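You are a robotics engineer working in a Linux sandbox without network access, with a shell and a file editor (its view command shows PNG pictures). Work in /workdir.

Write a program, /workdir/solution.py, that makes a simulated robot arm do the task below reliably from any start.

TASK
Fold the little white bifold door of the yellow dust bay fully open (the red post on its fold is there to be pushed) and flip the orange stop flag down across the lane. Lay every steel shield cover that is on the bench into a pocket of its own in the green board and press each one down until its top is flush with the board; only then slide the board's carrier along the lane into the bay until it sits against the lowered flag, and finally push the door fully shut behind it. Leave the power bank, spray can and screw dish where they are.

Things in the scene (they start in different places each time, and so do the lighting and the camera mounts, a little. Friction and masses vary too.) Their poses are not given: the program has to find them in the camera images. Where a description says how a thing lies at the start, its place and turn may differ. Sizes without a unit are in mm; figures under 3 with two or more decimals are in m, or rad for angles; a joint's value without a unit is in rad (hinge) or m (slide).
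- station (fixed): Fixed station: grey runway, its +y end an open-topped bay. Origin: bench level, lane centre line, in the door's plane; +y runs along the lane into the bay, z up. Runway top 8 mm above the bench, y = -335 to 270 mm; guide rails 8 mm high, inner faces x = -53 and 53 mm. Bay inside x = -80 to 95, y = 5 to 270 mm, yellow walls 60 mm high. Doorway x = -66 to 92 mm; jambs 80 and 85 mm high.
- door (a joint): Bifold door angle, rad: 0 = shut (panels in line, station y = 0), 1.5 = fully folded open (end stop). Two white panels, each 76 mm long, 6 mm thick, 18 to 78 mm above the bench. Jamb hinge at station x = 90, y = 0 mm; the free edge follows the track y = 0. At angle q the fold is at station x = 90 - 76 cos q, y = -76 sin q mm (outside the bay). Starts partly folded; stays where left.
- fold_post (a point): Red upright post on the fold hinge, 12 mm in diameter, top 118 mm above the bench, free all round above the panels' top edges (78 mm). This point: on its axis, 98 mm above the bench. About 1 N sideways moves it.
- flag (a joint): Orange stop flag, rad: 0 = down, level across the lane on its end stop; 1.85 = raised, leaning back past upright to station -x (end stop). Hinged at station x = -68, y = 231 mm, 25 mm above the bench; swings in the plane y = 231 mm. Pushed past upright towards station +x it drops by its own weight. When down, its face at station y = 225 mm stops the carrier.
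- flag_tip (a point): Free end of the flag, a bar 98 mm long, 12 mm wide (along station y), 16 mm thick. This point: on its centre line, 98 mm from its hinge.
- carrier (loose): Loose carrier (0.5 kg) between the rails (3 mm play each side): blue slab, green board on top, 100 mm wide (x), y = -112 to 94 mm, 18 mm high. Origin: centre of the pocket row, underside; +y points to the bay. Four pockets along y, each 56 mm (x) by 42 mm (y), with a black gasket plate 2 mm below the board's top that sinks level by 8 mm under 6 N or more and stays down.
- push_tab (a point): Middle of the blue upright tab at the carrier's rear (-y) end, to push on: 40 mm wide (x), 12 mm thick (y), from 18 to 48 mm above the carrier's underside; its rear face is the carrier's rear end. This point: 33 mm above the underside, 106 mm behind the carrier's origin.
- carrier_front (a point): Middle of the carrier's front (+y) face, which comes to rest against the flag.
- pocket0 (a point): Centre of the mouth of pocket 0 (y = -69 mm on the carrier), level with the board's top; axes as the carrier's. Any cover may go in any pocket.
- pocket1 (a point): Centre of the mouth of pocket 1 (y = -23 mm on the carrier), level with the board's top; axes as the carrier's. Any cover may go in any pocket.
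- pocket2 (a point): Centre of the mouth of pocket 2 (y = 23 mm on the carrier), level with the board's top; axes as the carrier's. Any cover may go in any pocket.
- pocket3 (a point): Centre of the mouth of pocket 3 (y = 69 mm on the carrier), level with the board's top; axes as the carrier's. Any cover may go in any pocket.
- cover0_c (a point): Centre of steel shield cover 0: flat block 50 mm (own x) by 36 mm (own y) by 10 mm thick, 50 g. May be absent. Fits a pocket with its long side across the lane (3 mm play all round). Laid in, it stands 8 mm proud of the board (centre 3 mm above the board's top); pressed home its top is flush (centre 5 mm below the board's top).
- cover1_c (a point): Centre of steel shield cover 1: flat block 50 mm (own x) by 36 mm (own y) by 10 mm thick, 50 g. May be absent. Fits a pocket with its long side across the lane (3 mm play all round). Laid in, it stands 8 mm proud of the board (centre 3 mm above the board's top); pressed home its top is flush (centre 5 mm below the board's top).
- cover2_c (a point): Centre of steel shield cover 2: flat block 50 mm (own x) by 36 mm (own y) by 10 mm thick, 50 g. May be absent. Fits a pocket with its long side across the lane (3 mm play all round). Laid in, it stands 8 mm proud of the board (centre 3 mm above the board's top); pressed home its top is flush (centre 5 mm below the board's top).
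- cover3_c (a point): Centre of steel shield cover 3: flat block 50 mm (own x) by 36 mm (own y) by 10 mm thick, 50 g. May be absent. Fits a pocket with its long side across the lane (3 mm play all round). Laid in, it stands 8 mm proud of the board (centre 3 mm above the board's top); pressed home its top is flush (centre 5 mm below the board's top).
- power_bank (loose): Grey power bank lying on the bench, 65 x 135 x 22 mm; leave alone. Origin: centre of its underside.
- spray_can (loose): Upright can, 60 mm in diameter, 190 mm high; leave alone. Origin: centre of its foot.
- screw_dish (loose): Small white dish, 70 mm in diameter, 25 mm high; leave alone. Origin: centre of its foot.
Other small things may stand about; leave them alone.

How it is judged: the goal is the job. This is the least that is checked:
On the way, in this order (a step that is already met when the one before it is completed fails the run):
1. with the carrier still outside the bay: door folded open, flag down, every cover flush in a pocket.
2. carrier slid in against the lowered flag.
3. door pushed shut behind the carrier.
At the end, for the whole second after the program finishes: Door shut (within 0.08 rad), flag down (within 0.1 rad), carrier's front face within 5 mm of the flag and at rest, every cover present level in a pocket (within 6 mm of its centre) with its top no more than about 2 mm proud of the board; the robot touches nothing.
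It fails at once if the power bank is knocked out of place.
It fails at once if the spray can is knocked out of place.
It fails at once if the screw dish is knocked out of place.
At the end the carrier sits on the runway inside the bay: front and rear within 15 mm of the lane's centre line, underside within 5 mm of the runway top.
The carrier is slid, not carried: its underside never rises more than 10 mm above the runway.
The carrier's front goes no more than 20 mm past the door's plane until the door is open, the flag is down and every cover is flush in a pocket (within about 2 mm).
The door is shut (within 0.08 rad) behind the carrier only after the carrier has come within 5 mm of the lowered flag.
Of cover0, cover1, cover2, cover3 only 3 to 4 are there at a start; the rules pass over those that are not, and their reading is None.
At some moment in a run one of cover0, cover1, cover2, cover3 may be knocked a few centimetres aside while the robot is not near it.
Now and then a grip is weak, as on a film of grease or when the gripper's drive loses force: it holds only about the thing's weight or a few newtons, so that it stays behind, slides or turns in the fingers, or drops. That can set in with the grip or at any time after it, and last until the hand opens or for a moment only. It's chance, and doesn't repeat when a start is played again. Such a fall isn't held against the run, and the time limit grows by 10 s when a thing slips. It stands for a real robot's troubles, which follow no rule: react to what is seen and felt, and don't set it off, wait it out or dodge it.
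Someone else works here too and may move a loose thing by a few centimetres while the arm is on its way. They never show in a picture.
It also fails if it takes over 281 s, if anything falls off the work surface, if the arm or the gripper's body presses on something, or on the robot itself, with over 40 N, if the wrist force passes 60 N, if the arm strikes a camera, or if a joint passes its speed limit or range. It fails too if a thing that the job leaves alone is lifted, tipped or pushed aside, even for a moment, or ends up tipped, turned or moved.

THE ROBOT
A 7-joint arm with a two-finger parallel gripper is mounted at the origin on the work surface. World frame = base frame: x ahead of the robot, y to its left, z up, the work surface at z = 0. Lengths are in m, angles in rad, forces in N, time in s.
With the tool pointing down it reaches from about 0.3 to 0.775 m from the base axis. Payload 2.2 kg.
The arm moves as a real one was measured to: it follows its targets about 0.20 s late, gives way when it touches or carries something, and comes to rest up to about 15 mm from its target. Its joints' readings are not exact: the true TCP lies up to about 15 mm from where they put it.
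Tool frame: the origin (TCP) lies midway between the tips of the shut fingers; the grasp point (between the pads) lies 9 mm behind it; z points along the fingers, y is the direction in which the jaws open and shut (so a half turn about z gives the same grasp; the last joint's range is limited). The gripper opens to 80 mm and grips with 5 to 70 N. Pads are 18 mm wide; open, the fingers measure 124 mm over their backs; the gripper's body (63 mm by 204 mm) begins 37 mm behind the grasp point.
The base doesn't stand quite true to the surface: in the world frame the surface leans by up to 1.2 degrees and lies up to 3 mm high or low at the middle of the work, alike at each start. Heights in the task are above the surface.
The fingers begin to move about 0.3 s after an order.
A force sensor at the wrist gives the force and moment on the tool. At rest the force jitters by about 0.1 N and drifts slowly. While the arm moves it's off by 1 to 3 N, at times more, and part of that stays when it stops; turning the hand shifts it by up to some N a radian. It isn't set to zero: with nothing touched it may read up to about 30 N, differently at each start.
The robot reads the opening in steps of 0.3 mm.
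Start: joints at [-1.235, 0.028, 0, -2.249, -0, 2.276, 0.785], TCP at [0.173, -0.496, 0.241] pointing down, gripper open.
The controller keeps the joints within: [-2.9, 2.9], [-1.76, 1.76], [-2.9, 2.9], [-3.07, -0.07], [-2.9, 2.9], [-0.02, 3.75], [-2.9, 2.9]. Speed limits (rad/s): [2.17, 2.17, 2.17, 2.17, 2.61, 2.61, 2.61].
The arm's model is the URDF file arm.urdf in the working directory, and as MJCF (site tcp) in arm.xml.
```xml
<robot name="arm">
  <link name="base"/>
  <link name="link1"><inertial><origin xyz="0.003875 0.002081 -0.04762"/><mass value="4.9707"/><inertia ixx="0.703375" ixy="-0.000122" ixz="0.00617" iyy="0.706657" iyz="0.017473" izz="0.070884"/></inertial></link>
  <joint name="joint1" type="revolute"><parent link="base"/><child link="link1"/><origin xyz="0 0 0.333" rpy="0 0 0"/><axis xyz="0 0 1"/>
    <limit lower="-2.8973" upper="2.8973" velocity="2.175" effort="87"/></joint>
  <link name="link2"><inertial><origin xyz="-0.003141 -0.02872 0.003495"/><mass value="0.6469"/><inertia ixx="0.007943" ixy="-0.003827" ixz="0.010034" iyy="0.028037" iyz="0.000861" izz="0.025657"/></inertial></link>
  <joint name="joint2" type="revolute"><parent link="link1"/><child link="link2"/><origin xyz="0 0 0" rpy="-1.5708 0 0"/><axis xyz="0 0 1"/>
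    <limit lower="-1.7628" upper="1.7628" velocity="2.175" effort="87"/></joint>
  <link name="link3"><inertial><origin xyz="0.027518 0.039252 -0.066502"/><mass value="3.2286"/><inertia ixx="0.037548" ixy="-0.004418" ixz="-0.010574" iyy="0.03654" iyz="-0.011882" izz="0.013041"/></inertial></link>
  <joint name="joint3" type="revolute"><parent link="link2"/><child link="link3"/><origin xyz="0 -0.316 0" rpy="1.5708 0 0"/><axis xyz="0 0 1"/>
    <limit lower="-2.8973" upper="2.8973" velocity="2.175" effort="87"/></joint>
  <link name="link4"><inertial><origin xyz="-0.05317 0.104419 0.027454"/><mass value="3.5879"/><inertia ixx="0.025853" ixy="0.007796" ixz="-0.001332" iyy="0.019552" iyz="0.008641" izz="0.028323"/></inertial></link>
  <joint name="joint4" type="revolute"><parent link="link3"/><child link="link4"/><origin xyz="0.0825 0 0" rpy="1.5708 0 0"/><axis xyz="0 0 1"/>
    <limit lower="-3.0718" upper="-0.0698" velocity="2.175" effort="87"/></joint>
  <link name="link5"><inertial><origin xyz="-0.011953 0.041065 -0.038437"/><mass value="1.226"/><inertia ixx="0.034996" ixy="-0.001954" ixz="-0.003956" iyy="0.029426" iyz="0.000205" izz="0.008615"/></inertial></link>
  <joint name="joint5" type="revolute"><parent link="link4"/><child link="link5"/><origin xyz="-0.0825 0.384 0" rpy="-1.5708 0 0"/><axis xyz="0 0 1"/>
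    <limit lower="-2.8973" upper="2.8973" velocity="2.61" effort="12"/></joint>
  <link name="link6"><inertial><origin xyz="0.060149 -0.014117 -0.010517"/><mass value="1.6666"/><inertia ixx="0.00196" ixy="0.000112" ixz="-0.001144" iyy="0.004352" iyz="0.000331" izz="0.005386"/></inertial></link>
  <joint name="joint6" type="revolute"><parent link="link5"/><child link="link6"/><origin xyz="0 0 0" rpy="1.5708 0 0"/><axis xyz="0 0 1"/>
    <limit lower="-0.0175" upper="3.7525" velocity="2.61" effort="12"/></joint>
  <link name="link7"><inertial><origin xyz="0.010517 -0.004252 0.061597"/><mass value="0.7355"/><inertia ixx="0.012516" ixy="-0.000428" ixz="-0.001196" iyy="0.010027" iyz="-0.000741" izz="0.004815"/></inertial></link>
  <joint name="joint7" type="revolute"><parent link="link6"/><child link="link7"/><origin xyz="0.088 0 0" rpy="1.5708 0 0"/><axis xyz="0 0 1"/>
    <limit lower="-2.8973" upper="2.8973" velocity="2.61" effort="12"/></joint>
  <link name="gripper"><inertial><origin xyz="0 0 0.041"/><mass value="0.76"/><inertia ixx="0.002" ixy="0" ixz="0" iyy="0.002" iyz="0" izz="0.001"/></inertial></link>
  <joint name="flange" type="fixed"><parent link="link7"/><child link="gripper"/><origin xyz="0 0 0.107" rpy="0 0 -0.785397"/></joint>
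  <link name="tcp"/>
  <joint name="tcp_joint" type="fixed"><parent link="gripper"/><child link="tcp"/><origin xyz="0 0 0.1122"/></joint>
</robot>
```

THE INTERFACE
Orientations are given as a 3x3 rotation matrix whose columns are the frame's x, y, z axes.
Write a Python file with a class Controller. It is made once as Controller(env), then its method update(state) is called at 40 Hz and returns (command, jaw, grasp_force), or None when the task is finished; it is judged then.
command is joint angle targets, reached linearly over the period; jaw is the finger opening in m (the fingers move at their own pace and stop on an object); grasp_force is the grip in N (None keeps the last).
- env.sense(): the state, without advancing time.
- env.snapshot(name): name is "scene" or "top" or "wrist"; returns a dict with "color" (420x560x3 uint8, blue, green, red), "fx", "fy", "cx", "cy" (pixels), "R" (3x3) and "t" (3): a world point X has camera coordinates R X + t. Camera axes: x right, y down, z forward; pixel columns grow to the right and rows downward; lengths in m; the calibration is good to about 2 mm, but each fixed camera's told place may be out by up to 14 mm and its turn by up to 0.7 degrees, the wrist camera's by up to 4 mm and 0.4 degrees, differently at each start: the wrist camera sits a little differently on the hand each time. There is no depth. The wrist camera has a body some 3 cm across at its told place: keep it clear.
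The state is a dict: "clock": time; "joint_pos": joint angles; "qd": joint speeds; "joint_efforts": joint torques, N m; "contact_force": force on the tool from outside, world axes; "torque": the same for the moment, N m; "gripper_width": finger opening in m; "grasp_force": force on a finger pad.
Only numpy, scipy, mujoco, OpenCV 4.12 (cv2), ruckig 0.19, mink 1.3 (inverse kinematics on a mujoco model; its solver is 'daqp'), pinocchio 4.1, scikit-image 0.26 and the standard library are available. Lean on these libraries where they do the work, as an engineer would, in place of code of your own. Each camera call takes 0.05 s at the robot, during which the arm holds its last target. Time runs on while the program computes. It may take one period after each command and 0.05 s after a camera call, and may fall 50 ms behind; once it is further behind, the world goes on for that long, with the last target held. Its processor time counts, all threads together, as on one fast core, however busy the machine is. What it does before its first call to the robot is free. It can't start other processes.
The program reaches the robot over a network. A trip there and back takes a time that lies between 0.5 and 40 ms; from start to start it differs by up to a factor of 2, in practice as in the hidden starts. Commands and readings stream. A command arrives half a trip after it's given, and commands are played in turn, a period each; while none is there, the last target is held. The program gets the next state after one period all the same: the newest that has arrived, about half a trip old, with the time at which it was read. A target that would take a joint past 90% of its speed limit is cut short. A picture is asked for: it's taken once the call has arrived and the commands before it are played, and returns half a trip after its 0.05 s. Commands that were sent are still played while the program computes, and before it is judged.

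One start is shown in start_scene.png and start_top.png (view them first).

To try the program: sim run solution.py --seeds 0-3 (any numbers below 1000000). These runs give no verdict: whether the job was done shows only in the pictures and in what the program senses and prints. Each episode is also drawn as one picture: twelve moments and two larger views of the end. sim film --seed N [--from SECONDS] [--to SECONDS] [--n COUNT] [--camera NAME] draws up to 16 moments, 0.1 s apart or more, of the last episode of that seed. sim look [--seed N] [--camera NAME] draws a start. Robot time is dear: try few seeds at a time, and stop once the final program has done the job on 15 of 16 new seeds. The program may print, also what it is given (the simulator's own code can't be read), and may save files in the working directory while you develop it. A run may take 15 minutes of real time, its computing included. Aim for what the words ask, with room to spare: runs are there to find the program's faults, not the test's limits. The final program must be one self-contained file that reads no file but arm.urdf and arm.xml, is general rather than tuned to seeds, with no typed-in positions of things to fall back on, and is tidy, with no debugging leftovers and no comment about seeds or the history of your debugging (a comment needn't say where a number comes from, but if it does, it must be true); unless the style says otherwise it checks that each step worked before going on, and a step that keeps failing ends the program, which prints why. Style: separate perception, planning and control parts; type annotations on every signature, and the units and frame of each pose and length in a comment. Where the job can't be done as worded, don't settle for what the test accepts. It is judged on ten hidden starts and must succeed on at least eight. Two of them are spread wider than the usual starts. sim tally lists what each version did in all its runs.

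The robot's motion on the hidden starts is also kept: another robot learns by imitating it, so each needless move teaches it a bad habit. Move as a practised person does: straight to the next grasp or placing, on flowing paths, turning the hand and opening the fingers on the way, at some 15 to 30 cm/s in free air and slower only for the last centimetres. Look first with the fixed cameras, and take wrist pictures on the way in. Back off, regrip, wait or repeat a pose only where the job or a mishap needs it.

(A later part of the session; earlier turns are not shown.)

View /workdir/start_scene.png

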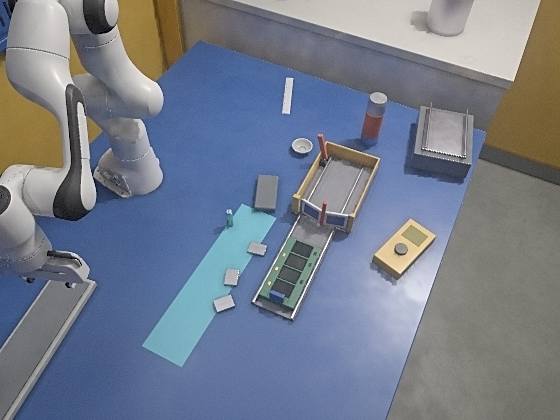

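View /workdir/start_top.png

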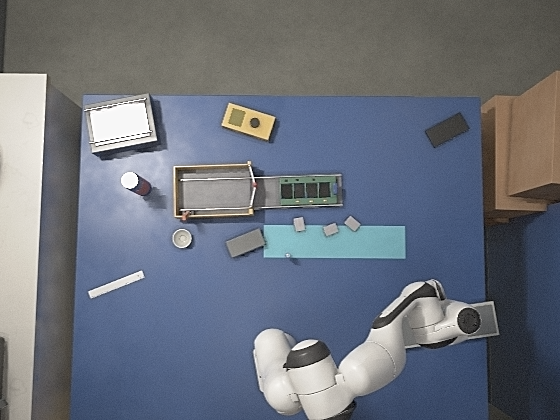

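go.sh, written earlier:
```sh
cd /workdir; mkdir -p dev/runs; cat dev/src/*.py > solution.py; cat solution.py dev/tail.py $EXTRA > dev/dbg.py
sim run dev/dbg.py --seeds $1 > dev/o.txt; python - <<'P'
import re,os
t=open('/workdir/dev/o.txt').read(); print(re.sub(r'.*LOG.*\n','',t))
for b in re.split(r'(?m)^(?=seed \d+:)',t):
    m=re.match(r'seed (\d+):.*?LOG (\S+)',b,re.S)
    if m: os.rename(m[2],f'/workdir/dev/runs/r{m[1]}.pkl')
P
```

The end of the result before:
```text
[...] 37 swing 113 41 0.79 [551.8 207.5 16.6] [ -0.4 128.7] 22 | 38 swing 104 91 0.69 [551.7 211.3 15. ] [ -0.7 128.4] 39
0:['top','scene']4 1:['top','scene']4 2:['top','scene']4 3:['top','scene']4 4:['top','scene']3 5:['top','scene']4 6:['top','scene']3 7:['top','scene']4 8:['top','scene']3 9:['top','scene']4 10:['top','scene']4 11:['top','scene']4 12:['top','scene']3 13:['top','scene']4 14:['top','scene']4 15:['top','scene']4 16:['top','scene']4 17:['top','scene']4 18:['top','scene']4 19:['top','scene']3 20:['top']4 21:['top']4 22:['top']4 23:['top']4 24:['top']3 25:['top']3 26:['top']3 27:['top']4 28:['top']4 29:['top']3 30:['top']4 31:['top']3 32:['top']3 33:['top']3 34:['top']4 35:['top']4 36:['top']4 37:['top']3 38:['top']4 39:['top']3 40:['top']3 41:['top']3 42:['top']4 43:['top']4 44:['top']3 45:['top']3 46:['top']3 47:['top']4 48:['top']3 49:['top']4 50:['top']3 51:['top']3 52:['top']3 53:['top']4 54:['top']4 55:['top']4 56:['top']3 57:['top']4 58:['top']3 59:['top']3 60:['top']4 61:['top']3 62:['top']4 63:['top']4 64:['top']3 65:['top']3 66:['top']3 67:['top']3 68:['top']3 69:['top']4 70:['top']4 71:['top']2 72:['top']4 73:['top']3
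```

```bash
cd /workdir && wc -l dev/src/*.py && cat dev/src/1_head.py dev/src/2_perc.py | head -c 29000
```

```bash
cd /workdir && cat dev/src/1_head.py dev/src/2_perc.py | tail -c +29001
```

```bash
cd /workdir && cat dev/src/3_plan.py
```

```bash
cd /workdir && head -c 29000 dev/src/4_ctrl.py
```

```bash
cd /workdir && tail -c +29001 dev/src/4_ctrl.py; cat dev/go.sh dev/tail.py dev/ed.py
```

```text
  241 dev/src/1_head.py
  713 dev/src/2_perc.py
  318 dev/src/3_plan.py
  613 dev/src/4_ctrl.py
 1885 total
"""Fit the shield covers into the carrier, slide it into the dust bay and shut the door.

The file has four parts: the model of the scene, perception, planning and control.

Lengths are in m, angles in rad, forces in N and times in s, unless marked as pixels (px).
Frames (a Pose is a 4x4 matrix that takes a thing's own coordinates into the frame named):
  world    the arm's base as the joint readings give it. The readings are some mm off, so the
           station is located in it anew from close by before every contact.
  station  origin on the bench, on the lane's centre line in the door's plane; +y into the bay.
  carrier  origin under the middle of the pocket row; axes about as the station's.
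  cover    origin in the middle of the top face; x along the long side, z up.
  tool     origin between the fingertips; z along the fingers, y the way the jaws move.
"""
from __future__ import annotations

import itertools
from collections import deque
from collections.abc import Callable, Generator, Sequence
from dataclasses import dataclass, field, replace
from enum import Enum
from functools import cached_property
from typing import Any

import cv2
import mink
import mujoco
import numpy as np
import ruckig
from scipy.optimize import linear_sum_assignment

Array = np.ndarray
Pose = np.ndarray
State = dict[str, Any]
Steps = Generator[None, None, Any]  # a routine that yields once per control period

cv2.setNumThreads(1)


class Mishap(Exception):
    """A step did not work and may be tried again."""


class Failure(Exception):
    """The job cannot go on."""


# ======================================================================================
# Geometry
# ======================================================================================

def rotation(rotvec: Sequence[float]) -> Array:
    return cv2.Rodrigues(np.asarray(rotvec, float))[0]


def rigid(shift: Sequence[float] = (0, 0, 0), rotvec: Sequence[float] = (0, 0, 0)) -> Pose:
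    pose = np.eye(4)
    pose[:3, :3], pose[:3, 3] = rotation(rotvec), shift
    return pose


def planar(x: float, y: float, z: float, yaw: float = 0.0) -> Pose:
    return rigid((x, y, z), (0, 0, yaw))


def inverse(pose: Pose) -> Pose:
    return np.linalg.inv(pose)


def apply(pose: Pose, points: Array) -> Array:
    return np.asarray(points) @ pose[:3, :3].T + pose[:3, 3]


def yaw_of(pose: Pose) -> float:
    return float(np.arctan2(pose[1, 0], pose[0, 0]))


def tilt_of(pose: Pose) -> float:
    """Angle between a pose's z axis and the vertical of the frame it is given in."""
    return float(np.arccos(min(1.0, abs(pose[2, 2]))))


def wrap(angle: float, period: float = 2 * np.pi) -> float:
    return (angle + period / 2) % period - period / 2


def norm(vector: Array) -> float:
    return float(np.linalg.norm(vector))


@dataclass(frozen=True)
class Box:
    """A box between the corners `low` and `high` of a frame that `pose` places."""
    low: tuple[float, float, float]
    high: tuple[float, float, float]
    pose: Pose = field(default_factory=lambda: np.eye(4))

    def moved(self, pose: Pose) -> Box:
        return Box(self.low, self.high, pose @ self.pose)

    def corners(self) -> Array:
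        return apply(self.pose, list(itertools.product(*zip(self.low, self.high))))


def rectangle(half_x: float, half_y: float, z: float = 0.0, x: float = 0.0, y: float = 0.0) -> Array:
    """Corners of a level rectangle centred on (x, y, z), anticlockwise."""
    return np.array([(x + i * half_x, y + j * half_y, z)
                     for i, j in ((-1, -1), (1, -1), (1, 1), (-1, 1))])


def along(start: Array, end: Array, spacing: float) -> Array:
    """Evenly spread points on a segment, none on its ends."""
    count = max(2, round(norm(end - start) / spacing))
    return start + np.outer((np.arange(count) + 0.5) / count, end - start)


# ======================================================================================
# Model of the scene
# ======================================================================================

# Station frame.
RUNWAY_TOP = 0.008
RUNWAY = (Box((-0.059, -0.335, 0), (0.059, 0.270, RUNWAY_TOP)),
          Box((-0.059, -0.335, 0), (-0.053, 0.270, 0.016)),
          Box((0.053, -0.335, 0), (0.059, 0.270, 0.016)))
BAY = (Box((-0.085, 0.005, RUNWAY_TOP), (-0.080, 0.275, 0.060)),
       Box((0.095, 0.005, RUNWAY_TOP), (0.100, 0.275, 0.060)),
       Box((-0.085, 0.270, RUNWAY_TOP), (0.100, 0.275, 0.060)),
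       Box((-0.085, -0.006, RUNWAY_TOP), (-0.066, 0.006, 0.080)),
       Box((0.092, -0.006, RUNWAY_TOP), (0.105, 0.006, 0.085)))
DOOR_HINGE_X, DOOR_PANEL, DOOR_OPEN = 0.090, 0.076, 1.5
POST_RADIUS, POST_TOP = 0.006, 0.118
FLAG_HINGE, FLAG_LENGTH, FLAG_RAISED = (-0.068, 0.231, 0.025), 0.098, 1.85
FLAG_FACE_Y = 0.225

# Carrier frame.
BOARD_TOP, BOARD_HALF_X, BOARD_REAR, BOARD_FRONT = 0.018, 0.050, -0.112, 0.094
BOARD = Box((-BOARD_HALF_X, BOARD_REAR, 0), (BOARD_HALF_X, BOARD_FRONT, BOARD_TOP))
TAB = Box((-0.020, BOARD_REAR, BOARD_TOP), (0.020, -0.100, 0.048))
POCKET_Y, POCKET_HALF = (-0.069, -0.023, 0.023, 0.069), (0.028, 0.021)
LAID_HEIGHT = 0.008  # of a cover's top over the board before it is pressed

# Cover frame.
COVER_SIZE, COVER_THICKNESS = (0.050, 0.036), 0.010
COVER = Box((-0.025, -0.018, -COVER_THICKNESS), (0.025, 0.018, 0))
MIN_COVERS = 3

# Tool frame.
PAD_HALF_X, TIP_THICKNESS, PAD_LENGTH = 0.009, 0.0147, 0.018
BODY_HALF, BODY_Z = (0.0315, 0.102), -0.046
MAX_OPENING = 0.080
POINTING_DOWN = rigid(rotvec=(np.pi, 0, 0))


def post_xy(door: float) -> Array:
    """Axis of the red post at a door angle, station frame."""
    return np.array([DOOR_HINGE_X - DOOR_PANEL * np.cos(door), -DOOR_PANEL * np.sin(door)])


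def post_box(door: float) -> Box:
    """The part of the post that stands above the panels, station frame."""
    return Box((-POST_RADIUS, -POST_RADIUS, 0.078), (POST_RADIUS, POST_RADIUS, POST_TOP),
               planar(*post_xy(door), 0))


def door_boxes(door: float) -> list[Box]:
    """Both panels and the post, station frame."""
    panel = Box((-0.004, -0.004, 0.018), (DOOR_PANEL + 0.004, 0.004, 0.078))
    return [panel.moved(planar(*post_xy(door), 0, yaw)) for yaw in (door, np.pi - door)] + [post_box(door)]


def flag_box(angle: float) -> Box:
    """The flag's bar, station frame."""
    return Box((0.015, -0.006, -0.008), (FLAG_LENGTH, 0.006, 0.008), rigid(FLAG_HINGE, (0, -angle, 0)))


def on_station(x: float, y: float, margin: float) -> bool:
    """Whether a place (station frame) is within `margin` of the runway or the bay."""
    return any(low[0] - margin < x < high[0] + margin and low[1] - margin < y < high[1] + margin
               for low, high in ((RUNWAY[0].low, RUNWAY[0].high), (BAY[0].low, BAY[1].high)))


def finger_boxes(opening: float) -> list[Box]:
    """Tip and shank of both fingers, tool frame."""
    face = opening / 2
    finger = (Box((-PAD_HALF_X, face, -PAD_LENGTH), (PAD_HALF_X, face + TIP_THICKNESS, 0)),
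              Box((-0.011, face + 0.008, BODY_Z), (0.011, face + 0.022, -PAD_LENGTH)))
    return [box.moved(planar(0, 0, 0, turn)) for turn in (0, np.pi) for box in finger]


class Pocket(Enum):
    EMPTY = "empty"
    LAID = "laid"
    FLUSH = "flush"


@dataclass(eq=False)
class Cover:
    """A cover that is not in a pocket."""
    pose: Pose  # station frame
    seen: int = -1  # number of the last wrist picture that showed it


@dataclass
class Scene:
    """What the robot believes about its surroundings."""
    station: Pose  # world frame
    carrier: Pose  # station frame
    door: float = 0.0
    flag: float = FLAG_RAISED
    loose: list[Cover] = field(default_factory=list)
    pockets: list[Pocket] = field(default_factory=lambda: [Pocket.EMPTY] * len(POCKET_Y))
    bystanders: list[Box] = field(default_factory=list)  # things to leave alone, station frame

    def pocket(self, index: int, height: float = 0.0) -> Pose:
        """A cover in a pocket with its top `height` over the board, station frame."""
        return self.carrier @ planar(0, POCKET_Y[index], BOARD_TOP + height)

    def pocket_holding(self, cover: Pose, play: float) -> int | None:
        """The pocket that a cover (station frame) lies level in, its rim within `play` of the ideal."""
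        for index in range(len(POCKET_Y)):
            offset = inverse(self.pocket(index)) @ cover
            outline = apply(offset, rectangle(*np.array(COVER_SIZE) / 2))[:, :2]
            if np.all(np.abs(outline) < np.array(COVER_SIZE) / 2 + play) and tilt_of(offset) < 0.12:
                return index
        return None

    def covers_accounted(self) -> int:
        return len(self.loose) + sum(state is not Pocket.EMPTY for state in self.pockets)

    def carrier_gap(self) -> float:
        """Distance from the carrier's front to the lowered flag."""
        return FLAG_FACE_Y - float(apply(self.carrier, (0, BOARD_FRONT, 0))[1])

    def obstacles(self, without: Cover | None = None) -> list[Box]:
        """Everything the hand could run into, station frame."""
        laid = [self.pocket(i, LAID_HEIGHT) for i, state in enumerate(self.pockets) if state is Pocket.LAID]
        covers = [cover.pose for cover in self.loose if cover is not without]
        return [*RUNWAY, *BAY, *door_boxes(self.door), flag_box(self.flag), *self.bystanders,
                BOARD.moved(self.carrier), TAB.moved(self.carrier), *map(COVER.moved, laid + covers)]


# ======================================================================================
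# Perception
# ======================================================================================

class View:
    """One picture, and where it was taken from."""

    def __init__(self, shot: dict[str, Any]) -> None:
        self.image: Array = shot["color"]
        self.lens = np.array([[shot["fx"], 0, shot["cx"]], [0, shot["fy"], shot["cy"]], [0, 0, 1]])
        self.from_world: Pose = np.eye(4)  # world frame into camera frame
        self.from_world[:3, :3], self.from_world[:3, 3] = shot["R"], shot["t"]
        self.blocked = np.zeros(self.image.shape[:2], np.uint8)  # pixels that the hand hides

    @cached_property
    def bgr(self) -> Sequence[Array]:
        return cv2.split(cv2.GaussianBlur(self.image.astype(np.float32), (3, 3), 0.6))

    @cached_property
    def steel(self) -> Array:
        """High on bare metal; low on the bench, the mat and the board."""
        return self.bgr[2] - 0.5 * self.bgr[0]

    @cached_property
    def green(self) -> Array:
        blue, green, red = self.bgr
        return np.maximum(green - np.maximum(red, blue), -3)

    @cached_property
    def yellow(self) -> Array:
        blue, green, red = self.bgr
        return np.maximum(np.minimum(green, red) - blue, -5)

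    @cached_property
    def is_red(self) -> Array:
        """Red or orange, but not yellow."""
        blue, green, red = self.bgr
        return red - np.maximum(green, blue) > np.maximum(0.11 * red + 6, 1.1 * (green - blue))

    def eye(self) -> Array:
        """The camera's place, world frame."""
        return inverse(self.from_world)[:3, 3]

    def project(self, points: Array) -> Array:
        """World points to pixels."""
        local = apply(self.from_world, points) @ self.lens.T
        return local[..., :2] / np.maximum(local[..., 2:], 0.01)

    def homography(self, plane: Pose) -> Array:
        """From x, y in a plane (world frame) to pixels."""
        return self.lens @ (self.from_world @ plane)[:3, [0, 1, 3]]

    def onto(self, plane: Pose, pixels: Array) -> Array:
        """Where the rays through pixels meet a plane (world frame), as x, y in it."""
        pixels = np.asarray(pixels, float).reshape(-1, 1, 2)
        return cv2.perspectiveTransform(pixels, np.linalg.inv(self.homography(plane)))[:, 0]

    def rectified(self, channel: Array, plane: Pose, half: tuple[int, int], cell: float) -> Array:
        """A channel as seen square on to a plane (world frame), `half` cells each way from its origin."""
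        grid = np.array([[cell, 0, -half[0] * cell], [0, cell, -half[1] * cell], [0, 0, 1]])
        return cv2.warpPerspective(channel, self.homography(plane) @ grid, (2 * half[0] + 1, 2 * half[1] + 1),
                                   flags=cv2.INTER_LINEAR | cv2.WARP_INVERSE_MAP)

    def mask(self, boxes: Sequence[Box], margin: int = 0) -> Array:
        """The pixels that boxes (world frame) cover, grown by `margin` px."""
        mask = np.zeros_like(self.blocked)
        for box in boxes:
            hull = cv2.convexHull(np.rint(self.project(box.corners())).astype(np.int32))
            cv2.fillConvexPoly(mask, hull, 1)
        return cv2.dilate(mask, np.ones((2 * margin + 1,) * 2, np.uint8)) if margin else mask


class FixedView(View):
    """A picture from a fixed camera, in which the arm hides part of the bench."""

    def __init__(self, shot: dict[str, Any], skeleton: Array) -> None:
        """`skeleton` runs along the arm from its base to the fingertips, world frame."""
        super().__init__(shot)
        self.arm = np.vstack([along(a, b, 0.03) for a, b in itertools.pairwise(skeleton)])

    def behind_arm(self, point: Array) -> bool:
        """Whether the line of sight to a point (world frame) passes through the arm."""
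        ray = (point - self.eye()) / norm(point - self.eye())
        return bool(np.linalg.norm(np.cross(self.arm - self.eye(), ray), axis=1).min() < 0.075)


class WristView(View):
    """A wrist picture, corrected for the camera's true place on the hand."""

    def __init__(self, shot: dict[str, Any], mount: Pose, mount_error: Pose, opening: float,
                 held: Pose | None) -> None:
        """`mount` (the camera as told), `mount_error` and the `held` cover are in the tool frame."""
        super().__init__(shot)
        self.tool: Pose = inverse(mount @ self.from_world)  # world frame
        self.from_world = inverse(mount) @ mount_error @ inverse(self.tool)
        self.eye_y = mount[1, 3] - mount_error[1, 3]  # tool frame
        self.blocked = (self.mask([box.moved(self.tool) for box in finger_boxes(opening)], 3)
                        | self.mask([] if held is None else [COVER.moved(self.tool @ held)], 8))
        self.on_board = self.on_bay = 0  # edge points matched when the station was located


def sample(channel: Array, pixels: Array, outside: float = 0.0) -> Array:
    """Interpolated values of a channel at pixels (N x 2 or N x M x 2)."""
    if not pixels.size:
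        return np.zeros(pixels.shape[:-1])
    grid = pixels.astype(np.float32).reshape(len(pixels), -1, 2)
    values = cv2.remap(channel, grid, None, cv2.INTER_LINEAR, borderValue=outside)
    return values.reshape(pixels.shape[:-1])


@dataclass(frozen=True)
class Edges:
    """Points on a model's edges; a channel of the picture falls off towards `outward`."""
    points: Array
    tangent: Array
    outward: Array

    @staticmethod
    def line(start: Sequence[float], end: Sequence[float], outward: Sequence[float], spacing: float) -> Edges:
        start, end = np.asarray(start, float), np.asarray(end, float)
        points = along(start, end, spacing)
        ones = np.ones((len(points), 1))
        return Edges(points, ones * (end - start) / norm(end - start), ones * np.asarray(outward))

    @staticmethod
    def outline(corners: Array, spacing: float, hole: bool = False) -> Edges:
        """The rim of a level face, or of a hole in one, from its anticlockwise corners."""
        sides = zip(corners, np.roll(corners, -1, axis=0))
        return Edges.join([Edges.line(a, b, np.cross(b - a, (0, 0, -1 if hole else 1)) / norm(b - a), spacing)
                           for a, b in sides])

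    @staticmethod
    def silhouette(box: Box, eye: Array, spacing: float) -> Edges:
        """The edges of a box that bound it as seen from `eye`."""
        bounds, eye, lines = np.array([box.low, box.high]), apply(inverse(box.pose), eye), []
        for (a, b), i, j in itertools.product(((0, 1), (0, 2), (1, 2)), (0, 1), (0, 1)):
            if ((eye[a] > bounds[i, a]) == i) != ((eye[b] > bounds[j, b]) == j):
                ends, outward = bounds.copy(), np.zeros(3)
                ends[:, a], ends[:, b] = bounds[i, a], bounds[j, b]
                outward[a], outward[b] = 2 * i - 1, 2 * j - 1
                lines.append(Edges.line(ends[0], ends[1], outward, spacing))
        return Edges.join(lines).moved(box.pose)

    @staticmethod
    def join(parts: Sequence[Edges]) -> Edges:
        return Edges(*(np.vstack([getattr(part, name) for part in parts])
                       for name in ("points", "tangent", "outward")))

    def moved(self, pose: Pose) -> Edges:
        turn = pose[:3, :3].T
        return Edges(apply(pose, self.points), self.tangent @ turn, self.outward @ turn)

    def subset(self, keep: Array) -> Edges:
        return Edges(self.points[keep], self.tangent[keep], self.outward[keep])

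    def in_picture(self, view: View) -> tuple[Array, Array]:
        """Pixels and outward unit normals of edges given in the world frame."""
        pixels = view.project(self.points)
        run = view.project(self.points + 1e-4 * self.tangent) - pixels
        normals = run[:, ::-1] * (1, -1) / (np.linalg.norm(run, axis=1, keepdims=True) + 1e-12)
        side = np.sum(normals * (view.project(self.points + 1e-4 * self.outward) - pixels), axis=1)
        return pixels, normals * np.sign(side)[:, None]

    def visible(self, view: View, hidden: Array, reach: float = 0.0) -> Edges:
        """Those edge points (world frame) that are clear of a mask, tested `reach` px further out."""
        pixels, normals = self.in_picture(view)
        return self.subset(sample(hidden, pixels + reach * normals, outside=1) == 0)


@dataclass(frozen=True)
class Cue:
    """Edges (world frame), the channel that shows them and the least step that counts."""
    edges: Edges
    channel: Array
    step: float


@dataclass(frozen=True)
class Alignment:
    params: Array
    matched: Array  # per edge point: whether it came to lie on an edge of the picture


def find_steps(cue: Cue, pixels: Array, normals: Array, radius: float) -> tuple[Array, Array]:
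    """Offset (px) along each normal to the steepest fall within `radius`, and whether it counts."""
    offsets = np.arange(-radius - 1.5, radius + 1.6, 0.5)
    profile = sample(cue.channel, pixels[:, None] + offsets[:, None] * normals[:, None], outside=np.nan)
    fall, offsets = np.nan_to_num(profile[:, :-4] - profile[:, 4:]), offsets[2:-2]
    best = 1 + np.argmax((fall * (1 - 0.4 * (offsets / radius) ** 2))[:, 1:-1], axis=1)
    before, peak, after = (fall[np.arange(len(fall)), best + k] for k in (-1, 0, 1))
    refinement = 0.25 * (after - before) / np.maximum(2 * peak - before - after, 1e-3)
    return offsets[best] + np.clip(refinement, -0.5, 0.5), peak > cue.step


def align(view: View, cues: Sequence[Cue], move: Callable[[Array, Array], Array],
          spread: Sequence[float], radii: Sequence[float]) -> Alignment:
    """Fit parameters so that the model's edges lie on the picture's.

    `move(params, points)` displaces the edge points (world frame), `spread` is how far each
    parameter is expected to be from zero, and `radii` are the search ranges (px) of the rounds.
    """
    edges = Edges.join([cue.edges for cue in cues])
    cuts = np.cumsum([len(cue.edges.points) for cue in cues])[:-1]
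    normals, spread = edges.in_picture(view)[1], np.asarray(spread)
    scaled, matched = np.zeros(len(spread)), np.zeros(len(normals), bool)
    for radius in radii:
        pixels = view.project(move(scaled * spread, edges.points))
        found = [find_steps(*args, radius) for args in zip(cues, np.split(pixels, cuts), np.split(normals, cuts))]
        offsets, valid = (np.concatenate(column) for column in zip(*found))
        slopes = np.stack([np.sum(normals * (view.project(move((scaled + nudge) * spread, edges.points)) - pixels), 1)
                           for nudge in 0.01 * np.eye(len(spread))], axis=1) / 0.01
        change = np.zeros(len(spread))
        for tolerance in np.geomspace(radius, max(0.6, radius / 5), 5):
            weights = 0.5 * valid / (1 + ((offsets - slopes @ change) / tolerance) ** 2) ** 2
            change = np.linalg.solve(slopes.T * weights @ slopes + np.eye(len(spread)),
                                     slopes.T @ (weights * offsets) - scaled)
        scaled += change
        matched = valid & (np.abs(offsets - slopes @ change) < 1.3)
    return Alignment(scaled * spread, matched)


def displaced(pivot: Pose, params: Array) -> Pose:
    """The motion made of a shift and a turn in the axes of `pivot`, in the frame `pivot` is given in."""
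    return pivot @ rigid(params[:3], params[3:6]) @ inverse(pivot)


# ---- The wrist camera's place on the hand --------------------------------------------

PAD_FRONT_X, PAD_REAR_X = 0.0088, -0.0091  # tool frame, as the wrist camera sees the pads
PAD_TOE_Z, PAD_HEEL_Z, PAD_THICKNESS = -0.0022, -0.0162, 0.00926


def pad_edges(opening: float) -> Edges:
    """Edges of the dark finger pads, tool frame; outward is into the pad."""
    lines = []
    for side in (-1, 1):
        near, middle, far, seam = side * (opening / 2 + np.array([0.001, 0.007, 0.008, PAD_THICKNESS]))
        lines += [
            Edges.line((PAD_FRONT_X, near, PAD_TOE_Z), (PAD_FRONT_X, far, PAD_TOE_Z), (0, 0, -1), 0.0006),
            Edges.line((PAD_FRONT_X, seam, PAD_TOE_Z - 0.002), (PAD_FRONT_X, seam, PAD_TOE_Z - 0.013),
                       (0, -side, 0), 0.0006),
            Edges.line((PAD_REAR_X, near, PAD_HEEL_Z), (PAD_REAR_X, middle, PAD_HEEL_Z), (1, 0, 0), 0.0006)]
    return Edges.join(lines)


def measure_mount_error(view: View, tool: Pose, opening: float) -> Pose | None:
    """Where the fingers seem to be, in the tool frame, through the wrist camera as it is told to sit."""
    edges = pad_edges(opening).moved(tool)
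    pixels, normals = edges.in_picture(view)
    shifts = np.array(list(itertools.product(np.arange(-0.0072, 0.0073, 0.0008), repeat=3)))
    tries = view.project(edges.points + (shifts @ tool[:3, :3].T)[:, None])
    falls = sample(view.bgr[0], tries - 1.5 * normals) - sample(view.bgr[0], tries + 1.5 * normals)
    seeming = tool @ rigid(shifts[np.argmax(np.clip(falls, -30, 30).sum(axis=1))])
    fit = align(view, [Cue(pad_edges(opening).moved(seeming), view.bgr[0], 10)],
                lambda params, points: apply(displaced(seeming, params), points),
                (0.002, 0.002, 0.002, 1e-4, 1e-4, 0.004), (3, 2))
    if fit.matched.mean() < 0.55:
        return None
    return inverse(tool) @ seeming @ rigid(fit.params[:3], fit.params[3:])


# ---- Station and carrier --------------------------------------------------------------

BOARD_CENTRE_Y, BOARD_HALF_Y = (BOARD_FRONT + BOARD_REAR) / 2, (BOARD_FRONT - BOARD_REAR) / 2
GREEN_LAYER = replace(BOARD, low=(-BOARD_HALF_X, BOARD_REAR, 0.008))  # carrier frame
POCKET_RIMS = Edges.join([Edges.outline(rectangle(*POCKET_HALF, BOARD_TOP, y=y), 0.004, hole=True)
                          for y in POCKET_Y])


def board_shift(view: View, carrier: Pose, hidden: Array, reach: tuple[int, int]) -> Array | None:
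    """Shift in the carrier's own x, y that lays it (world frame) on the green; `reach` in 2 mm cells."""
    cell, half = 0.002, (26, 57)
    x, y = np.meshgrid(*(np.arange(-n, n + 1) * cell for n in half))
    pocket = (np.abs(x) < POCKET_HALF[0]) & (np.abs(y[..., None] - POCKET_Y).min(axis=2) < POCKET_HALF[1])
    board = (np.abs(x) < BOARD_HALF_X) & (np.abs(y - BOARD_CENTRE_Y) < BOARD_HALF_Y) & ~pocket
    evidence = np.clip((view.green - 5) / 4, -1, 1) * (hidden == 0)
    flat = view.rectified(evidence, carrier @ planar(0, 0, BOARD_TOP), (half[0] + reach[0], half[1] + reach[1]), cell)
    scores = cv2.matchTemplate(flat, board.astype(np.float32), cv2.TM_CCORR)
    shifts = np.stack(np.meshgrid(*(np.arange(-n, n + 1) * cell for n in reach)), axis=2)
    best = np.unravel_index(np.argmax(scores * (1 - 1.5 * np.linalg.norm(shifts, axis=2))), scores.shape)
    return shifts[best] if scores[best] > 0.12 * board.sum() else None


@dataclass(frozen=True)
class Fix:
    """Poses of station (world frame) and carrier (station frame), and the edge points that bear them out."""
    station: Pose
    carrier: Pose
    on_board: int = 0
    on_bay: int = 0
    share: float = 0.0  # of the edge points in sight


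def align_station(view: View, scene: Scene | Fix, pivot: Array, spread: Sequence[float],
                  radii: Sequence[float], hidden: Array, pockets: bool = True) -> Fix:
    """Refine the poses of station and carrier on the edges of the bay and the board.

    The station turns about `pivot` (station frame). `spread` covers its shift and turn, then the
    carrier's x, y and yaw on the runway. The `pockets` are of use only once the poses are close.
    """
    carrier, eye = scene.station @ scene.carrier, view.eye()
    walls = [box.moved(scene.station) for box in BAY]
    bay = Edges.join([Edges.silhouette(box, eye, 0.005) for box in walls])
    x, y, z = apply(inverse(scene.station), bay.points).T
    bay = bay.subset((z > 0.055) | ((x > -0.083) & (x < 0.098) & (y < 0.273)))  # the outer faces mirror the bench
    rims = POCKET_RIMS.subset(np.full(len(POCKET_RIMS.points), pockets))
    cues = [Cue(Edges.silhouette(GREEN_LAYER.moved(carrier), eye, 0.006).visible(view, hidden), view.green, 5),
            Cue(rims.moved(carrier).visible(view, hidden), view.bgr[1], 15),
            Cue(bay.visible(view, hidden).visible(view, view.mask(walls), reach=2.5), view.yellow, 10)]
    on_board = len(cues[0].edges.points) + len(cues[1].edges.points)
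    if on_board + len(cues[2].edges.points) < 40:
        return Fix(scene.station, scene.carrier)
    about = scene.station @ rigid(pivot)

    def move(params: Array, points: Array) -> Array:
        whole = displaced(about, params)
        slide = displaced(carrier, np.array([params[6], params[7], 0, 0, 0, params[8]]))
        return np.vstack([apply(whole @ slide, points[:on_board]), apply(whole, points[on_board:])])

    fit = align(view, cues, move, spread, radii)
    return Fix(displaced(about, fit.params) @ scene.station, scene.carrier @ planar(*fit.params[6:8], 0, fit.params[8]),
               int(fit.matched[:on_board].sum()), int(fit.matched[on_board:].sum()), float(fit.matched.mean()))


def align_far(view: View, scene: Scene) -> bool:
    """Refine the station and carrier as a fixed camera sees them."""
    spread = (0.01, 0.01, 0.006, 0.003, 0.003, 0.05, 0.001, 0.01, 0.005)
    hidden = view.mask([TAB.moved(scene.station @ scene.carrier)])
    fix = align_station(view, scene, np.zeros(3), spread, (6, 4, 2), hidden)
    fix = align_station(view, fix, np.zeros(3), spread, (3, 2), hidden)
    scene.station, scene.carrier = fix.station, fix.carrier
    return fix.share > 0.5 and min(fix.on_board, fix.on_bay) > 60


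def find_station(view: View) -> Scene | None:
    """Station and carrier in a fixed camera's picture, from the green board and the yellow bay."""
    plane = planar(0, 0, RUNWAY_TOP + BOARD_TOP)
    green = cv2.morphologyEx(view.green, cv2.MORPH_CLOSE, np.ones((25, 25), np.uint8))
    contours = [contour for level in (0, 2, 4, 6, 9, 12) for contour in
                cv2.findContours((green > level).astype(np.uint8), cv2.RETR_EXTERNAL, cv2.CHAIN_APPROX_NONE)[0]]
    wall_tops = np.vstack([along(*box.corners()[[1, 7]], 0.01) for box in BAY[:3]])
    places = np.arange(-0.28, -0.09, 0.004)  # of the carrier, station y
    guesses = []
    for contour in contours:
        centre, size, yaw = fit_rectangle(view.onto(plane, contour))
        if 0.16 < size[0] < 0.26 and 0.07 < size[1] < 0.14:
            for turn in (-np.pi / 2, np.pi / 2):
                carrier = planar(*centre, 0, yaw + turn) @ planar(0, -BOARD_CENTRE_Y, 0)
                walls = apply(carrier, wall_tops - np.outer(places, (0, 1, 0))[:, None])
                scores = sample(view.yellow, view.project(walls)).mean(axis=1)
                y = places[np.argmax(scores)]
                guesses.append((scores.max(), Scene(carrier @ planar(0, -y, 0), planar(0, y, RUNWAY_TOP))))
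    for score, scene in sorted(guesses, key=lambda guess: -guess[0])[:3]:
        if score > 3 and align_far(view, scene):
            return scene
    return None


def find_station_near(view: View, guess: Scene) -> Scene | None:
    """Station and carrier in a fixed camera's picture, starting from where the other camera has them."""
    shift = board_shift(view, guess.station @ guess.carrier, view.blocked, (30, 30))
    scene = Scene(guess.station @ planar(*((0, 0) if shift is None else shift), 0), guess.carrier)
    return scene if align_far(view, scene) else None


def find_red_part(view: View, station: Pose, shape: Callable[[float], Box], angles: Array) -> float | None:
    """The angle at which the post or the flag covers the most red or orange, if it is in sight."""
    evidence = (view.is_red * np.float32(1.6) - np.float32(0.6)) * (vie
```

```text
w.blocked == 0)
    scores, areas = [], []
    for angle in angles:
        hull = cv2.convexHull(view.project(shape(angle).moved(station).corners()).astype(np.float32))
        x, y, width, height = cv2.boundingRect(hull)
        window = evidence[max(y, 0):max(y + height + 1, 0), max(x, 0):max(x + width + 1, 0)]
        mask = np.zeros(window.shape, np.uint8)
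        if mask.size:
            cv2.fillConvexPoly(mask, np.rint(hull - (max(x, 0), max(y, 0))).astype(np.int32), 1)
        scores.append(float((window * mask).sum()))
        areas.append(cv2.contourArea(hull))
    best = int(np.argmax(scores))
    if scores[best] < max(4.0, 0.15 * areas[best]):
        return None
    return float(np.average(angles, weights=np.maximum(np.array(scores) - 0.85 * scores[best], 0)))


def find_door(view: View, station: Pose) -> float | None:
    return find_red_part(view, station, post_box, np.arange(-0.2, DOOR_OPEN + 0.21, 0.025))


def find_flag(view: View, station: Pose) -> float | None:
    return find_red_part(view, station, flag_box, np.arange(-0.2, FLAG_RAISED + 0.21, 0.05))


# ---- Covers and bystanders ------------------------------------------------------------

COVER_BEVEL = 0.0005
COVER_RIM = Edges.outline(rectangle(*(np.array(COVER_SIZE) / 2 - COVER_BEVEL)), 0.0015)


def fit_rectangle(points: Array) -> tuple[Array, Array, float]:
    """Centre, sides (long first) and direction of the long side of the least rectangle round 2-D points."""
    centre, size, degrees = cv2.minAreaRect((points * 1000).astype(np.float32))
    return np.array(centre) / 1000, np.sort(size)[::-1] / 1000, np.radians(degrees + 90 * (size[1] > size[0]))


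@dataclass(frozen=True)
class Patch:
    """A compact grey patch, as it would lie on a level plane."""
    pose: Pose  # station frame, x along the long side
    size: Array
    fill: float  # share of its bounding rectangle


def find_patches(view: View, station: Pose, plane: Pose, half: tuple[int, int]) -> list[Patch]:
    """Patches that are greyer than their surroundings within `half` 2 mm cells of `plane` (station frame)."""
    cell = 0.002
    flat = view.rectified(view.steel * (view.blocked == 0), station @ plane, half, cell)
    patches = []
    for level in range(24, 125, 7):
        mask = cv2.morphologyEx((flat > level).astype(np.uint8), cv2.MORPH_OPEN, np.ones((3, 3), np.uint8))
        for contour in cv2.findContours(mask, cv2.RETR_LIST, cv2.CHAIN_APPROX_SIMPLE)[0]:
            area = -cv2.contourArea(contour, oriented=True) * cell ** 2
            if 0.001 < area < 0.012:
                centre, size, yaw = fit_rectangle((contour[:, 0] - half) * cell)
                patches.append(Patch(plane @ planar(*centre, 0, yaw), size + cell, area / size.prod()))
    return patches


def distinct(poses: Sequence[Pose], distance: float) -> list[Pose]:
    """The poses that are at least `distance` in x, y from every one kept before them."""
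    kept: list[Pose] = []
    for pose in poses:
        if all(norm(pose[:2, 3] - other[:2, 3]) > distance for other in kept):
            kept.append(pose)
    return kept


def patches_like(patches: Sequence[Patch], size: Sequence[float], scales: tuple[float, float],
                 fill: float) -> list[Patch]:
    """The patches of about a size, the most alike first."""
    def unlikeness(patch: Patch) -> float:
        return float(np.ptp(patch.size / size) + 0.5 * np.abs(patch.size / size - 1).mean() - patch.fill)

    alike = [patch for patch in patches if patch.fill > fill and np.ptp(patch.size / size) < 0.25
             and scales[0] < np.mean(patch.size / size) < scales[1]]
    return sorted(alike, key=unlikeness)


def colour_of(view: View, cover: Pose) -> Array:
    """Median blue, green and red on the middle of a cover's top (world frame)."""
    grid = [(x, y, 0) for x in np.linspace(-0.016, 0.016, 7) for y in np.linspace(-0.012, 0.012, 7)]
    pixels = view.project(apply(cover, grid))
    pixels = pixels[sample(view.blocked, pixels, outside=1) == 0]
    return np.array([np.median(sample(channel, pixels)) if len(pixels) else 0.0 for channel in view.bgr])


def looks_like_steel(view: View, cover: Pose) -> bool:
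    """Whether a cover's top (world frame) is a light, neutral grey, unlike a gasket or the bench."""
    colour = colour_of(view, cover)
    return bool(colour[2] > 95 and np.ptp(colour) < 0.22 * colour.max())


def align_cover(view: View, pose: Pose, spread: Sequence[float], radii: Sequence[float],
                hidden: Array) -> tuple[Pose, float]:
    """Refine a cover's pose (world frame) on the rim of its top; also gives the share of the rim found.

    A part of the rim that is hidden counts as half found.
    """
    edges = COVER_RIM.moved(pose).visible(view, hidden)
    fit = align(view, [Cue(edges, view.steel, 7)], lambda params, points: apply(displaced(pose, params), points),
                spread, radii)
    share = 0.5 + (fit.matched.sum() - 0.5 * len(edges.points)) / len(COVER_RIM.points)
    return pose @ rigid(fit.params[:3], fit.params[3:]), float(share)


def covers_from_far(view: FixedView, station: Pose, patches: Sequence[Patch]) -> list[Pose]:
    """Covers in a fixed camera's picture, station frame."""
    covers = []
    for guess in distinct([patch.pose for patch in patches_like(patches, COVER_SIZE, (0.8, 1.25), 0.8)], 0.025):
        pose, share = align_cover(view, station @ guess, (0.003, 0.003, 1e-4, 1e-3, 1e-3, 0.15), (2, 1.5), view.blocked)
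        if share > 0.65 and looks_like_steel(view, pose) and not view.behind_arm(pose[:3, 3]):
            covers.append(inverse(station) @ pose)
    return covers


def covers_from_near(view: View, scene: Scene, patches: Sequence[Patch], hidden: Array) -> list[Pose]:
    """Covers in a wrist picture, station frame; each patch is tried at the heights that its place allows."""
    eye, guesses, fits = apply(inverse(scene.station), view.eye()), [], []
    for height, supported in ((0.010, lambda x, y: not on_station(x, y, -0.01)),
                              (0.021, lambda x, y: on_station(x, y, 0.025)),
                              (0.035, lambda x, y: abs(x) < 0.065 and abs(y - scene.carrier[1, 3]) < 0.125)):
        scale = (eye[2] - COVER_THICKNESS) / (eye[2] - height)
        level = [planar(*(eye + (patch.pose[:3, 3] - eye) / scale), yaw_of(patch.pose))
                 for patch in patches_like(patches, COVER_SIZE, (0.85 * scale, 1.15 * scale), 0.8)]
        guesses += [guess for guess in distinct(level, 0.015) if supported(*guess[:2, 3])
                    and looks_like_steel(view, scene.station @ guess)]
    for guess in guesses:
        pose, share = align_cover(view, scene.station @ guess, (0.005, 0.005, 0.003, 0.05, 0.05, 0.1), (6, 3, 2), hidden)
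        if share > 0.65:
            pose = inverse(scene.station) @ pose
            fits.append((share - 5 * abs(pose[2, 3] - guess[2, 3]), pose))
    return distinct([pose for _, pose in sorted(fits, key=lambda fit: -fit[0])], 0.025)


def low_bystanders(patches: Sequence[Patch]) -> list[Box]:
    """The power bank and the screw dish, station frame."""
    boxes = []
    for size, height, fill in (((0.135, 0.065), 0.022, 0.8), ((0.070, 0.070), 0.025, 0.7)):
        for pose in distinct([patch.pose for patch in patches_like(patches, size, (0.88, 1.2), fill)], 0.05):
            half = np.array(size) / 2 + 0.003
            if not on_station(*pose[:2, 3], 0):
                boxes.append(Box((*-half, 0), (*half, height), planar(*pose[:2, 3], 0, yaw_of(pose))))
    return boxes


def bright_caps(view: FixedView, station: Pose) -> Array:
    """Small bright spots in a fixed camera's picture, as x, y (station frame) at the height of a battery cell."""
    ring = cv2.circle(np.zeros((11, 11), np.uint8), (5, 5), 5, 1)
    spots = view.steel - cv2.dilate(view.steel, ring) > 5
    plane = station @ planar(0, 0, 0.065)
    caps = view.onto(plane, cv2.connectedComponentsWithStats(spots.astype(np.uint8))[3])[1:]
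    return caps[[norm(cap) < 0.7 and not view.behind_arm(apply(plane, (*cap, 0))) for cap in caps]]


def standing_bystanders(caps: Array, other_caps: Array, covers: Sequence[Cover]) -> list[Box]:
    """Slim things that stand beside the station, whose caps both fixed cameras show; station frame."""
    return [Box((-0.013, -0.013, 0), (0.013, 0.013, 0.070), planar(x, y, 0)) for x, y in caps
            if not on_station(x, y, 0.015) and np.any(np.linalg.norm(other_caps - (x, y), axis=1) < 0.016)
            and all(norm(cover.pose[:2, 3] - (x, y)) > 0.036 for cover in covers)]


def pocket_is_filled(view: View, scene: Scene, index: int, height: float) -> bool:
    """Whether a pocket shows steel, which is lighter than the board, rather than its darker gasket."""
    pocket = scene.station @ scene.pocket(index, height)
    strips = [(x, y, -height) for x in (-0.045, -0.032, 0.032, 0.045) for y in np.linspace(-0.02, 0.02, 9)]
    pixels = view.project(apply(pocket, strips))
    board = sample(view.bgr[1], pixels[sample(view.blocked, pixels, outside=1) == 0])
    return len(board) > 0 and colour_of(view, pocket)[2] > 0.9 * np.median(board)


class Eyes:
    """Keeps the scene up to date from the three cameras."""

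    FIXED = ("top", "scene")

    def __init__(self, env: Any, tool: Pose, skeleton: Array, opening: float) -> None:
        """Survey the scene and calibrate the wrist camera; the hand rests at `tool` (world frame)."""
        self.env = env
        self.pictures = 0  # wrist pictures taken
        self.located_from: Array | None = None  # where the hand was when the station was last located, world frame
        views = {name: FixedView(env.snapshot(name), skeleton) for name in self.FIXED}
        wrist = View(env.snapshot("wrist"))
        self.mount = inverse(wrist.from_world @ tool)  # the wrist camera as told, tool frame
        self.mount_error = measure_mount_error(wrist, tool, opening)
        if self.mount_error is None:
            self.mount_error = np.eye(4)
        found = {name: scene for name, view in views.items() if (scene := find_station(view)) is not None}
        if not found:
            raise Failure("neither fixed camera shows the station")
        self.scene = next(iter(found.values()))
        found = {name: found.get(name) or find_station_near(view, self.scene) for name, view in views.items()}
        self.stations = {name: scene.station for name, scene in found.items() if scene}  # as each camera has it
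        middle = np.mean([station[:2, 3] for station in self.stations.values()], axis=0)
        self.scene.station = planar(*middle, 0, yaw_of(self.scene.station))
        seen = [(views[name], station) for name, station in self.stations.items()]
        doors = [door for pair in seen if (door := find_door(*pair)) is not None]
        self.scene.door = float(np.mean(doors)) if doors else DOOR_OPEN / 3
        patches = [self.bench_patches(*pair) for pair in seen]
        self.scene.bystanders = low_bystanders(patches[0])
        self.add_covers([pose for pair, some in zip(seen, patches) for pose in covers_from_far(*pair, some)])
        self.scene.bystanders += standing_bystanders(bright_caps(*seen[0]), bright_caps(*seen[-1]), self.scene.loose)

    def bench_patches(self, view: View, station: Pose) -> list[Patch]:
        """Grey patches on the part of the bench that the arm reaches, in a fixed camera's picture."""
        middle = apply(inverse(station), (0.5, 0, 0))
        return find_patches(view, station, planar(*middle[:2], COVER_THICKNESS), (175, 330))

    def add_covers(self, poses: Sequence[Pose]) -> None:
        """Note covers (station frame) from the fixed cameras, unless known, in a pocket or out of reach."""
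        scene = self.scene
        for pose in poses:
            in_pocket = any(norm((inverse(scene.pocket(index)) @ pose)[:2, 3] / (0.020, 0.026)) < 1
                            for index in range(len(POCKET_Y)))
            known = any(norm(thing.pose[:2, 3] - pose[:2, 3]) < 0.033 for thing in (*scene.loose, *scene.bystanders))
            if not (known or in_pocket) and 0.25 < norm((scene.station @ pose)[:2, 3]) < 0.8:
                scene.loose.append(Cover(pose))

    def survey(self, camera: str, skeleton: Array) -> None:
        """Look for covers that are still loose with a fixed camera."""
        if camera in self.stations and self.scene.covers_accounted() < len(POCKET_Y):
            view, station = FixedView(self.env.snapshot(camera), skeleton), self.stations[camera]
            self.add_covers(covers_from_far(view, station, self.bench_patches(view, station)))

    def flag_from_far(self, camera: str) -> float | None:
        return find_flag(View(self.env.snapshot(camera)), self.stations[camera]) if camera in self.stations else None

    def look(self, opening: float, held: Pose | None = None) -> WristView:
        """Take a wrist picture and locate the station in it; `held` is a cover in the hand, tool frame."""
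        view = WristView(self.env.snapshot("wrist"), self.mount, self.mount_error, opening, held)
        self.pictures += 1
        fix = self.locate(view)
        if fix.share > 0.55:
            self.scene.station, self.scene.carrier = fix.station, fix.carrier
            view.on_board, view.on_bay = fix.on_board, fix.on_bay
            if fix.on_board + fix.on_bay > 70:
                self.located_from = view.tool[:3, 3]
        return view

    def locate(self, view: WristView) -> Fix:
        """The best fit of station and carrier to a wrist picture, searching wider as need be."""
        scene, first = self.scene, self.located_from is None
        # The error of the joint readings changes with the way that the hand has come.
        doubt = 0.012 if first else min(0.0015 + 0.02 * norm(view.tool[:3, 3] - self.located_from), 0.007)
        tilt = 0.012 if first else 0.003
        spread = (doubt, doubt, 0.5 * doubt, tilt, tilt, 2 * tilt, 0.0005, 0.002, 0.002)
        below_hand = apply(inverse(scene.station), view.tool[:3, 3]) * (1, 1, 0)

        def refine(start: Fix, radius: float) -> Fix:
            if radius:
                start = align_station(view, start, below_hand, spread, (radius, radius / 2, radius / 4),
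                                      self.clutter(view, start), pockets=False)
            return align_station(view, start, below_hand, spread, (8, 4, 2), self.clutter(view, start))

        start = Fix(scene.station, scene.carrier)
        fixes = [start] if first else [refine(start, 0)]
        if fixes[-1].share < 0.8 and not first:
            fixes.append(refine(start, min(12 + 4000 * doubt, 36)))
        if fixes[-1].share < 0.7:
            shift = board_shift(view, scene.station @ scene.carrier, self.clutter(view, start), (24 if first else 8, 28))
            if shift is not None and not first and abs(shift[1]) > 0.014:
                fixes.append(refine(Fix(scene.station, scene.carrier @ planar(0, shift[1], 0)), 20))
            elif shift is not None:
                fixes.append(refine(Fix(scene.station @ planar(*shift, 0), scene.carrier), 24))
        return max(fixes, key=lambda fix: fix.share)

    def clutter(self, view: View, fix: Fix) -> Array:
        """The pixels in which something may stand in front of the board or the bay."""
        scene = replace(self.scene, station=fix.station, carrier=fix.carrier)
        covers = [cover.pose for cover in scene.loose if on_station(*cover.pose[:2, 3], 0)]
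        covers += [scene.pocket(i, LAID_HEIGHT) for i, state in enumerate(scene.pockets) if state is Pocket.LAID]
        boxes = [TAB.moved(scene.carrier), *door_boxes(scene.door), flag_box(scene.flag), *map(COVER.moved, covers)]
        return view.blocked | view.mask([box.moved(scene.station) for box in boxes], 3)

    def update_covers(self, view: WristView, target: Cover | None = None) -> None:
        """Move the loose covers to where a wrist picture shows them, and note new ones."""
        scene = self.scene
        camera = apply(inverse(scene.station), (view.tool[:3, 3] + view.eye()) / 2)
        patches = find_patches(view, scene.station, planar(*camera[:2], COVER_THICKNESS), (110, 110))
        hidden = view.blocked | view.mask([TAB.moved(scene.station @ scene.carrier)], 3)
        poses = covers_from_near(view, scene, patches, hidden)
        if target is not None and target.seen >= 0 and all(
                norm(pose[:2, 3] - target.pose[:2, 3]) > 0.02 for pose in poses):
            pose, share = align_cover(view, scene.station @ target.pose, (0.004, 0.004, 0.002, 0.03, 0.03, 0.05),
                                      (10, 5, 2), hidden)
            if share > 0.68 and looks_like_steel(view, pose):
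                poses.append(inverse(scene.station) @ pose)
        poses = [self.settled(pose, view) for pose in poses if not self.belongs_to_pocket(pose, view)]
        apart = np.array([[norm(pose[:2, 3] - cover.pose[:2, 3]) for cover in scene.loose] for pose in poses])
        apart = np.minimum(apart, 0.1).reshape(len(poses), len(scene.loose))
        pairs = {i: scene.loose[j] for i, j in zip(*linear_sum_assignment(apart ** 1.2)) if apart[i, j] < 0.1}
        if pairs and self.located_from is None:
            shift = rigid(np.median([poses[i][:3, 3] - cover.pose[:3, 3] for i, cover in pairs.items()], axis=0))
            scene.station, poses = scene.station @ shift, [inverse(shift) @ pose for pose in poses]
        for i, pose in enumerate(poses):
            if i in pairs:
                pairs[i].pose, pairs[i].seen = pose, self.pictures
            elif scene.covers_accounted() < len(POCKET_Y):
                scene.loose.append(Cover(pose, self.pictures))

    def belongs_to_pocket(self, pose: Pose, view: View) -> bool:
        """Whether what looks like a cover (station frame) is a gasket or a cover that is already fitted."""
        scene = self.scene
        pocket = scene.pocket_holding(pose, 0.010)
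        if pocket is None:
            return False
        return scene.pockets[pocket] is not Pocket.EMPTY or not pocket_is_filled(view, scene, pocket, LAID_HEIGHT)

    def settled(self, pose: Pose, view: View) -> Pose:
        """A cover (station frame) that seems to lie on the bench, moved along its ray to lie flat on it."""
        if tilt_of(pose) > 0.12 or pose[2, 3] > 0.018 or on_station(*pose[:2, 3], 0.01):
            return pose
        eye = apply(inverse(self.scene.station), view.eye())
        height = (COVER_THICKNESS + pose[2, 3]) / 2
        return planar(*(eye + (pose[:3, 3] - eye) * (height - eye[2]) / (pose[2, 3] - eye[2])), yaw_of(pose))


def cover_in_hand(view: WristView, gripped: Pose, just_gripped: bool) -> Pose | None:
    """Where the held cover sits in the tool frame.

    When `just_gripped` its height is known by touch and its place between the pads is sought. Later it
    is most likely to have slid down or tipped in a weak grip; failing that, anything is allowed.
    """
    rim = COVER_RIM.moved(gripped)
    rim = rim.subset((rim.outward[:, 1] < 0.5) | (rim.points[:, 0] > 0.012) | (rim.points[:, 1] > view.eye_y + 0.002))
    rear = rim.outward[:, 0] < -0.5
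    cues = [Cue(rim.subset(~rear).moved(view.tool), view.bgr[2], 10), Cue(rim.subset(rear).moved(view.tool), view.steel, 6)]
    likely = (0.002, 0.0005, 0.0001, 0.001, 0.003, 0.01) if just_gripped else (0.0002, 0.0003, 0.002, 0.002, 0.03, 0.01)
    for spread, radii in ((likely, (10, 5, 3, 2)), ((0.002, 0.001, 0.003, 0.01, 0.2, 0.04), (30, 16, 8, 4, 2))):
        fit = align(view, cues, lambda params, points: apply(displaced(view.tool, params), points), spread, radii)
        if fit.matched[:np.sum(~rear)].mean() > 0.65:
            return rigid(fit.params[:3], fit.params[3:]) @ gripped
    return None


def cover_at_pocket(view: View, scene: Scene, pocket: int) -> Pose | None:
    """A cover (station frame) that lies in or nearly in a pocket, whose gasket may be up or already sunk."""
    hidden = view.blocked | view.mask([TAB.moved(scene.station @ scene.carrier)], 3)
    laid, sunk = (align_cover(view, scene.station @ scene.pocket(pocket, height),
                              (0.004, 0.004, 0.0002, 0.005, 0.005, 0.1), (14, 7, 4, 2), hidden)
                  for height in (LAID_HEIGHT, 0.0))
    pose, share = sunk if sunk[1] > laid[1] + 0.1 else laid
    return inverse(scene.station) @ pose if share > 0.65 else None
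```

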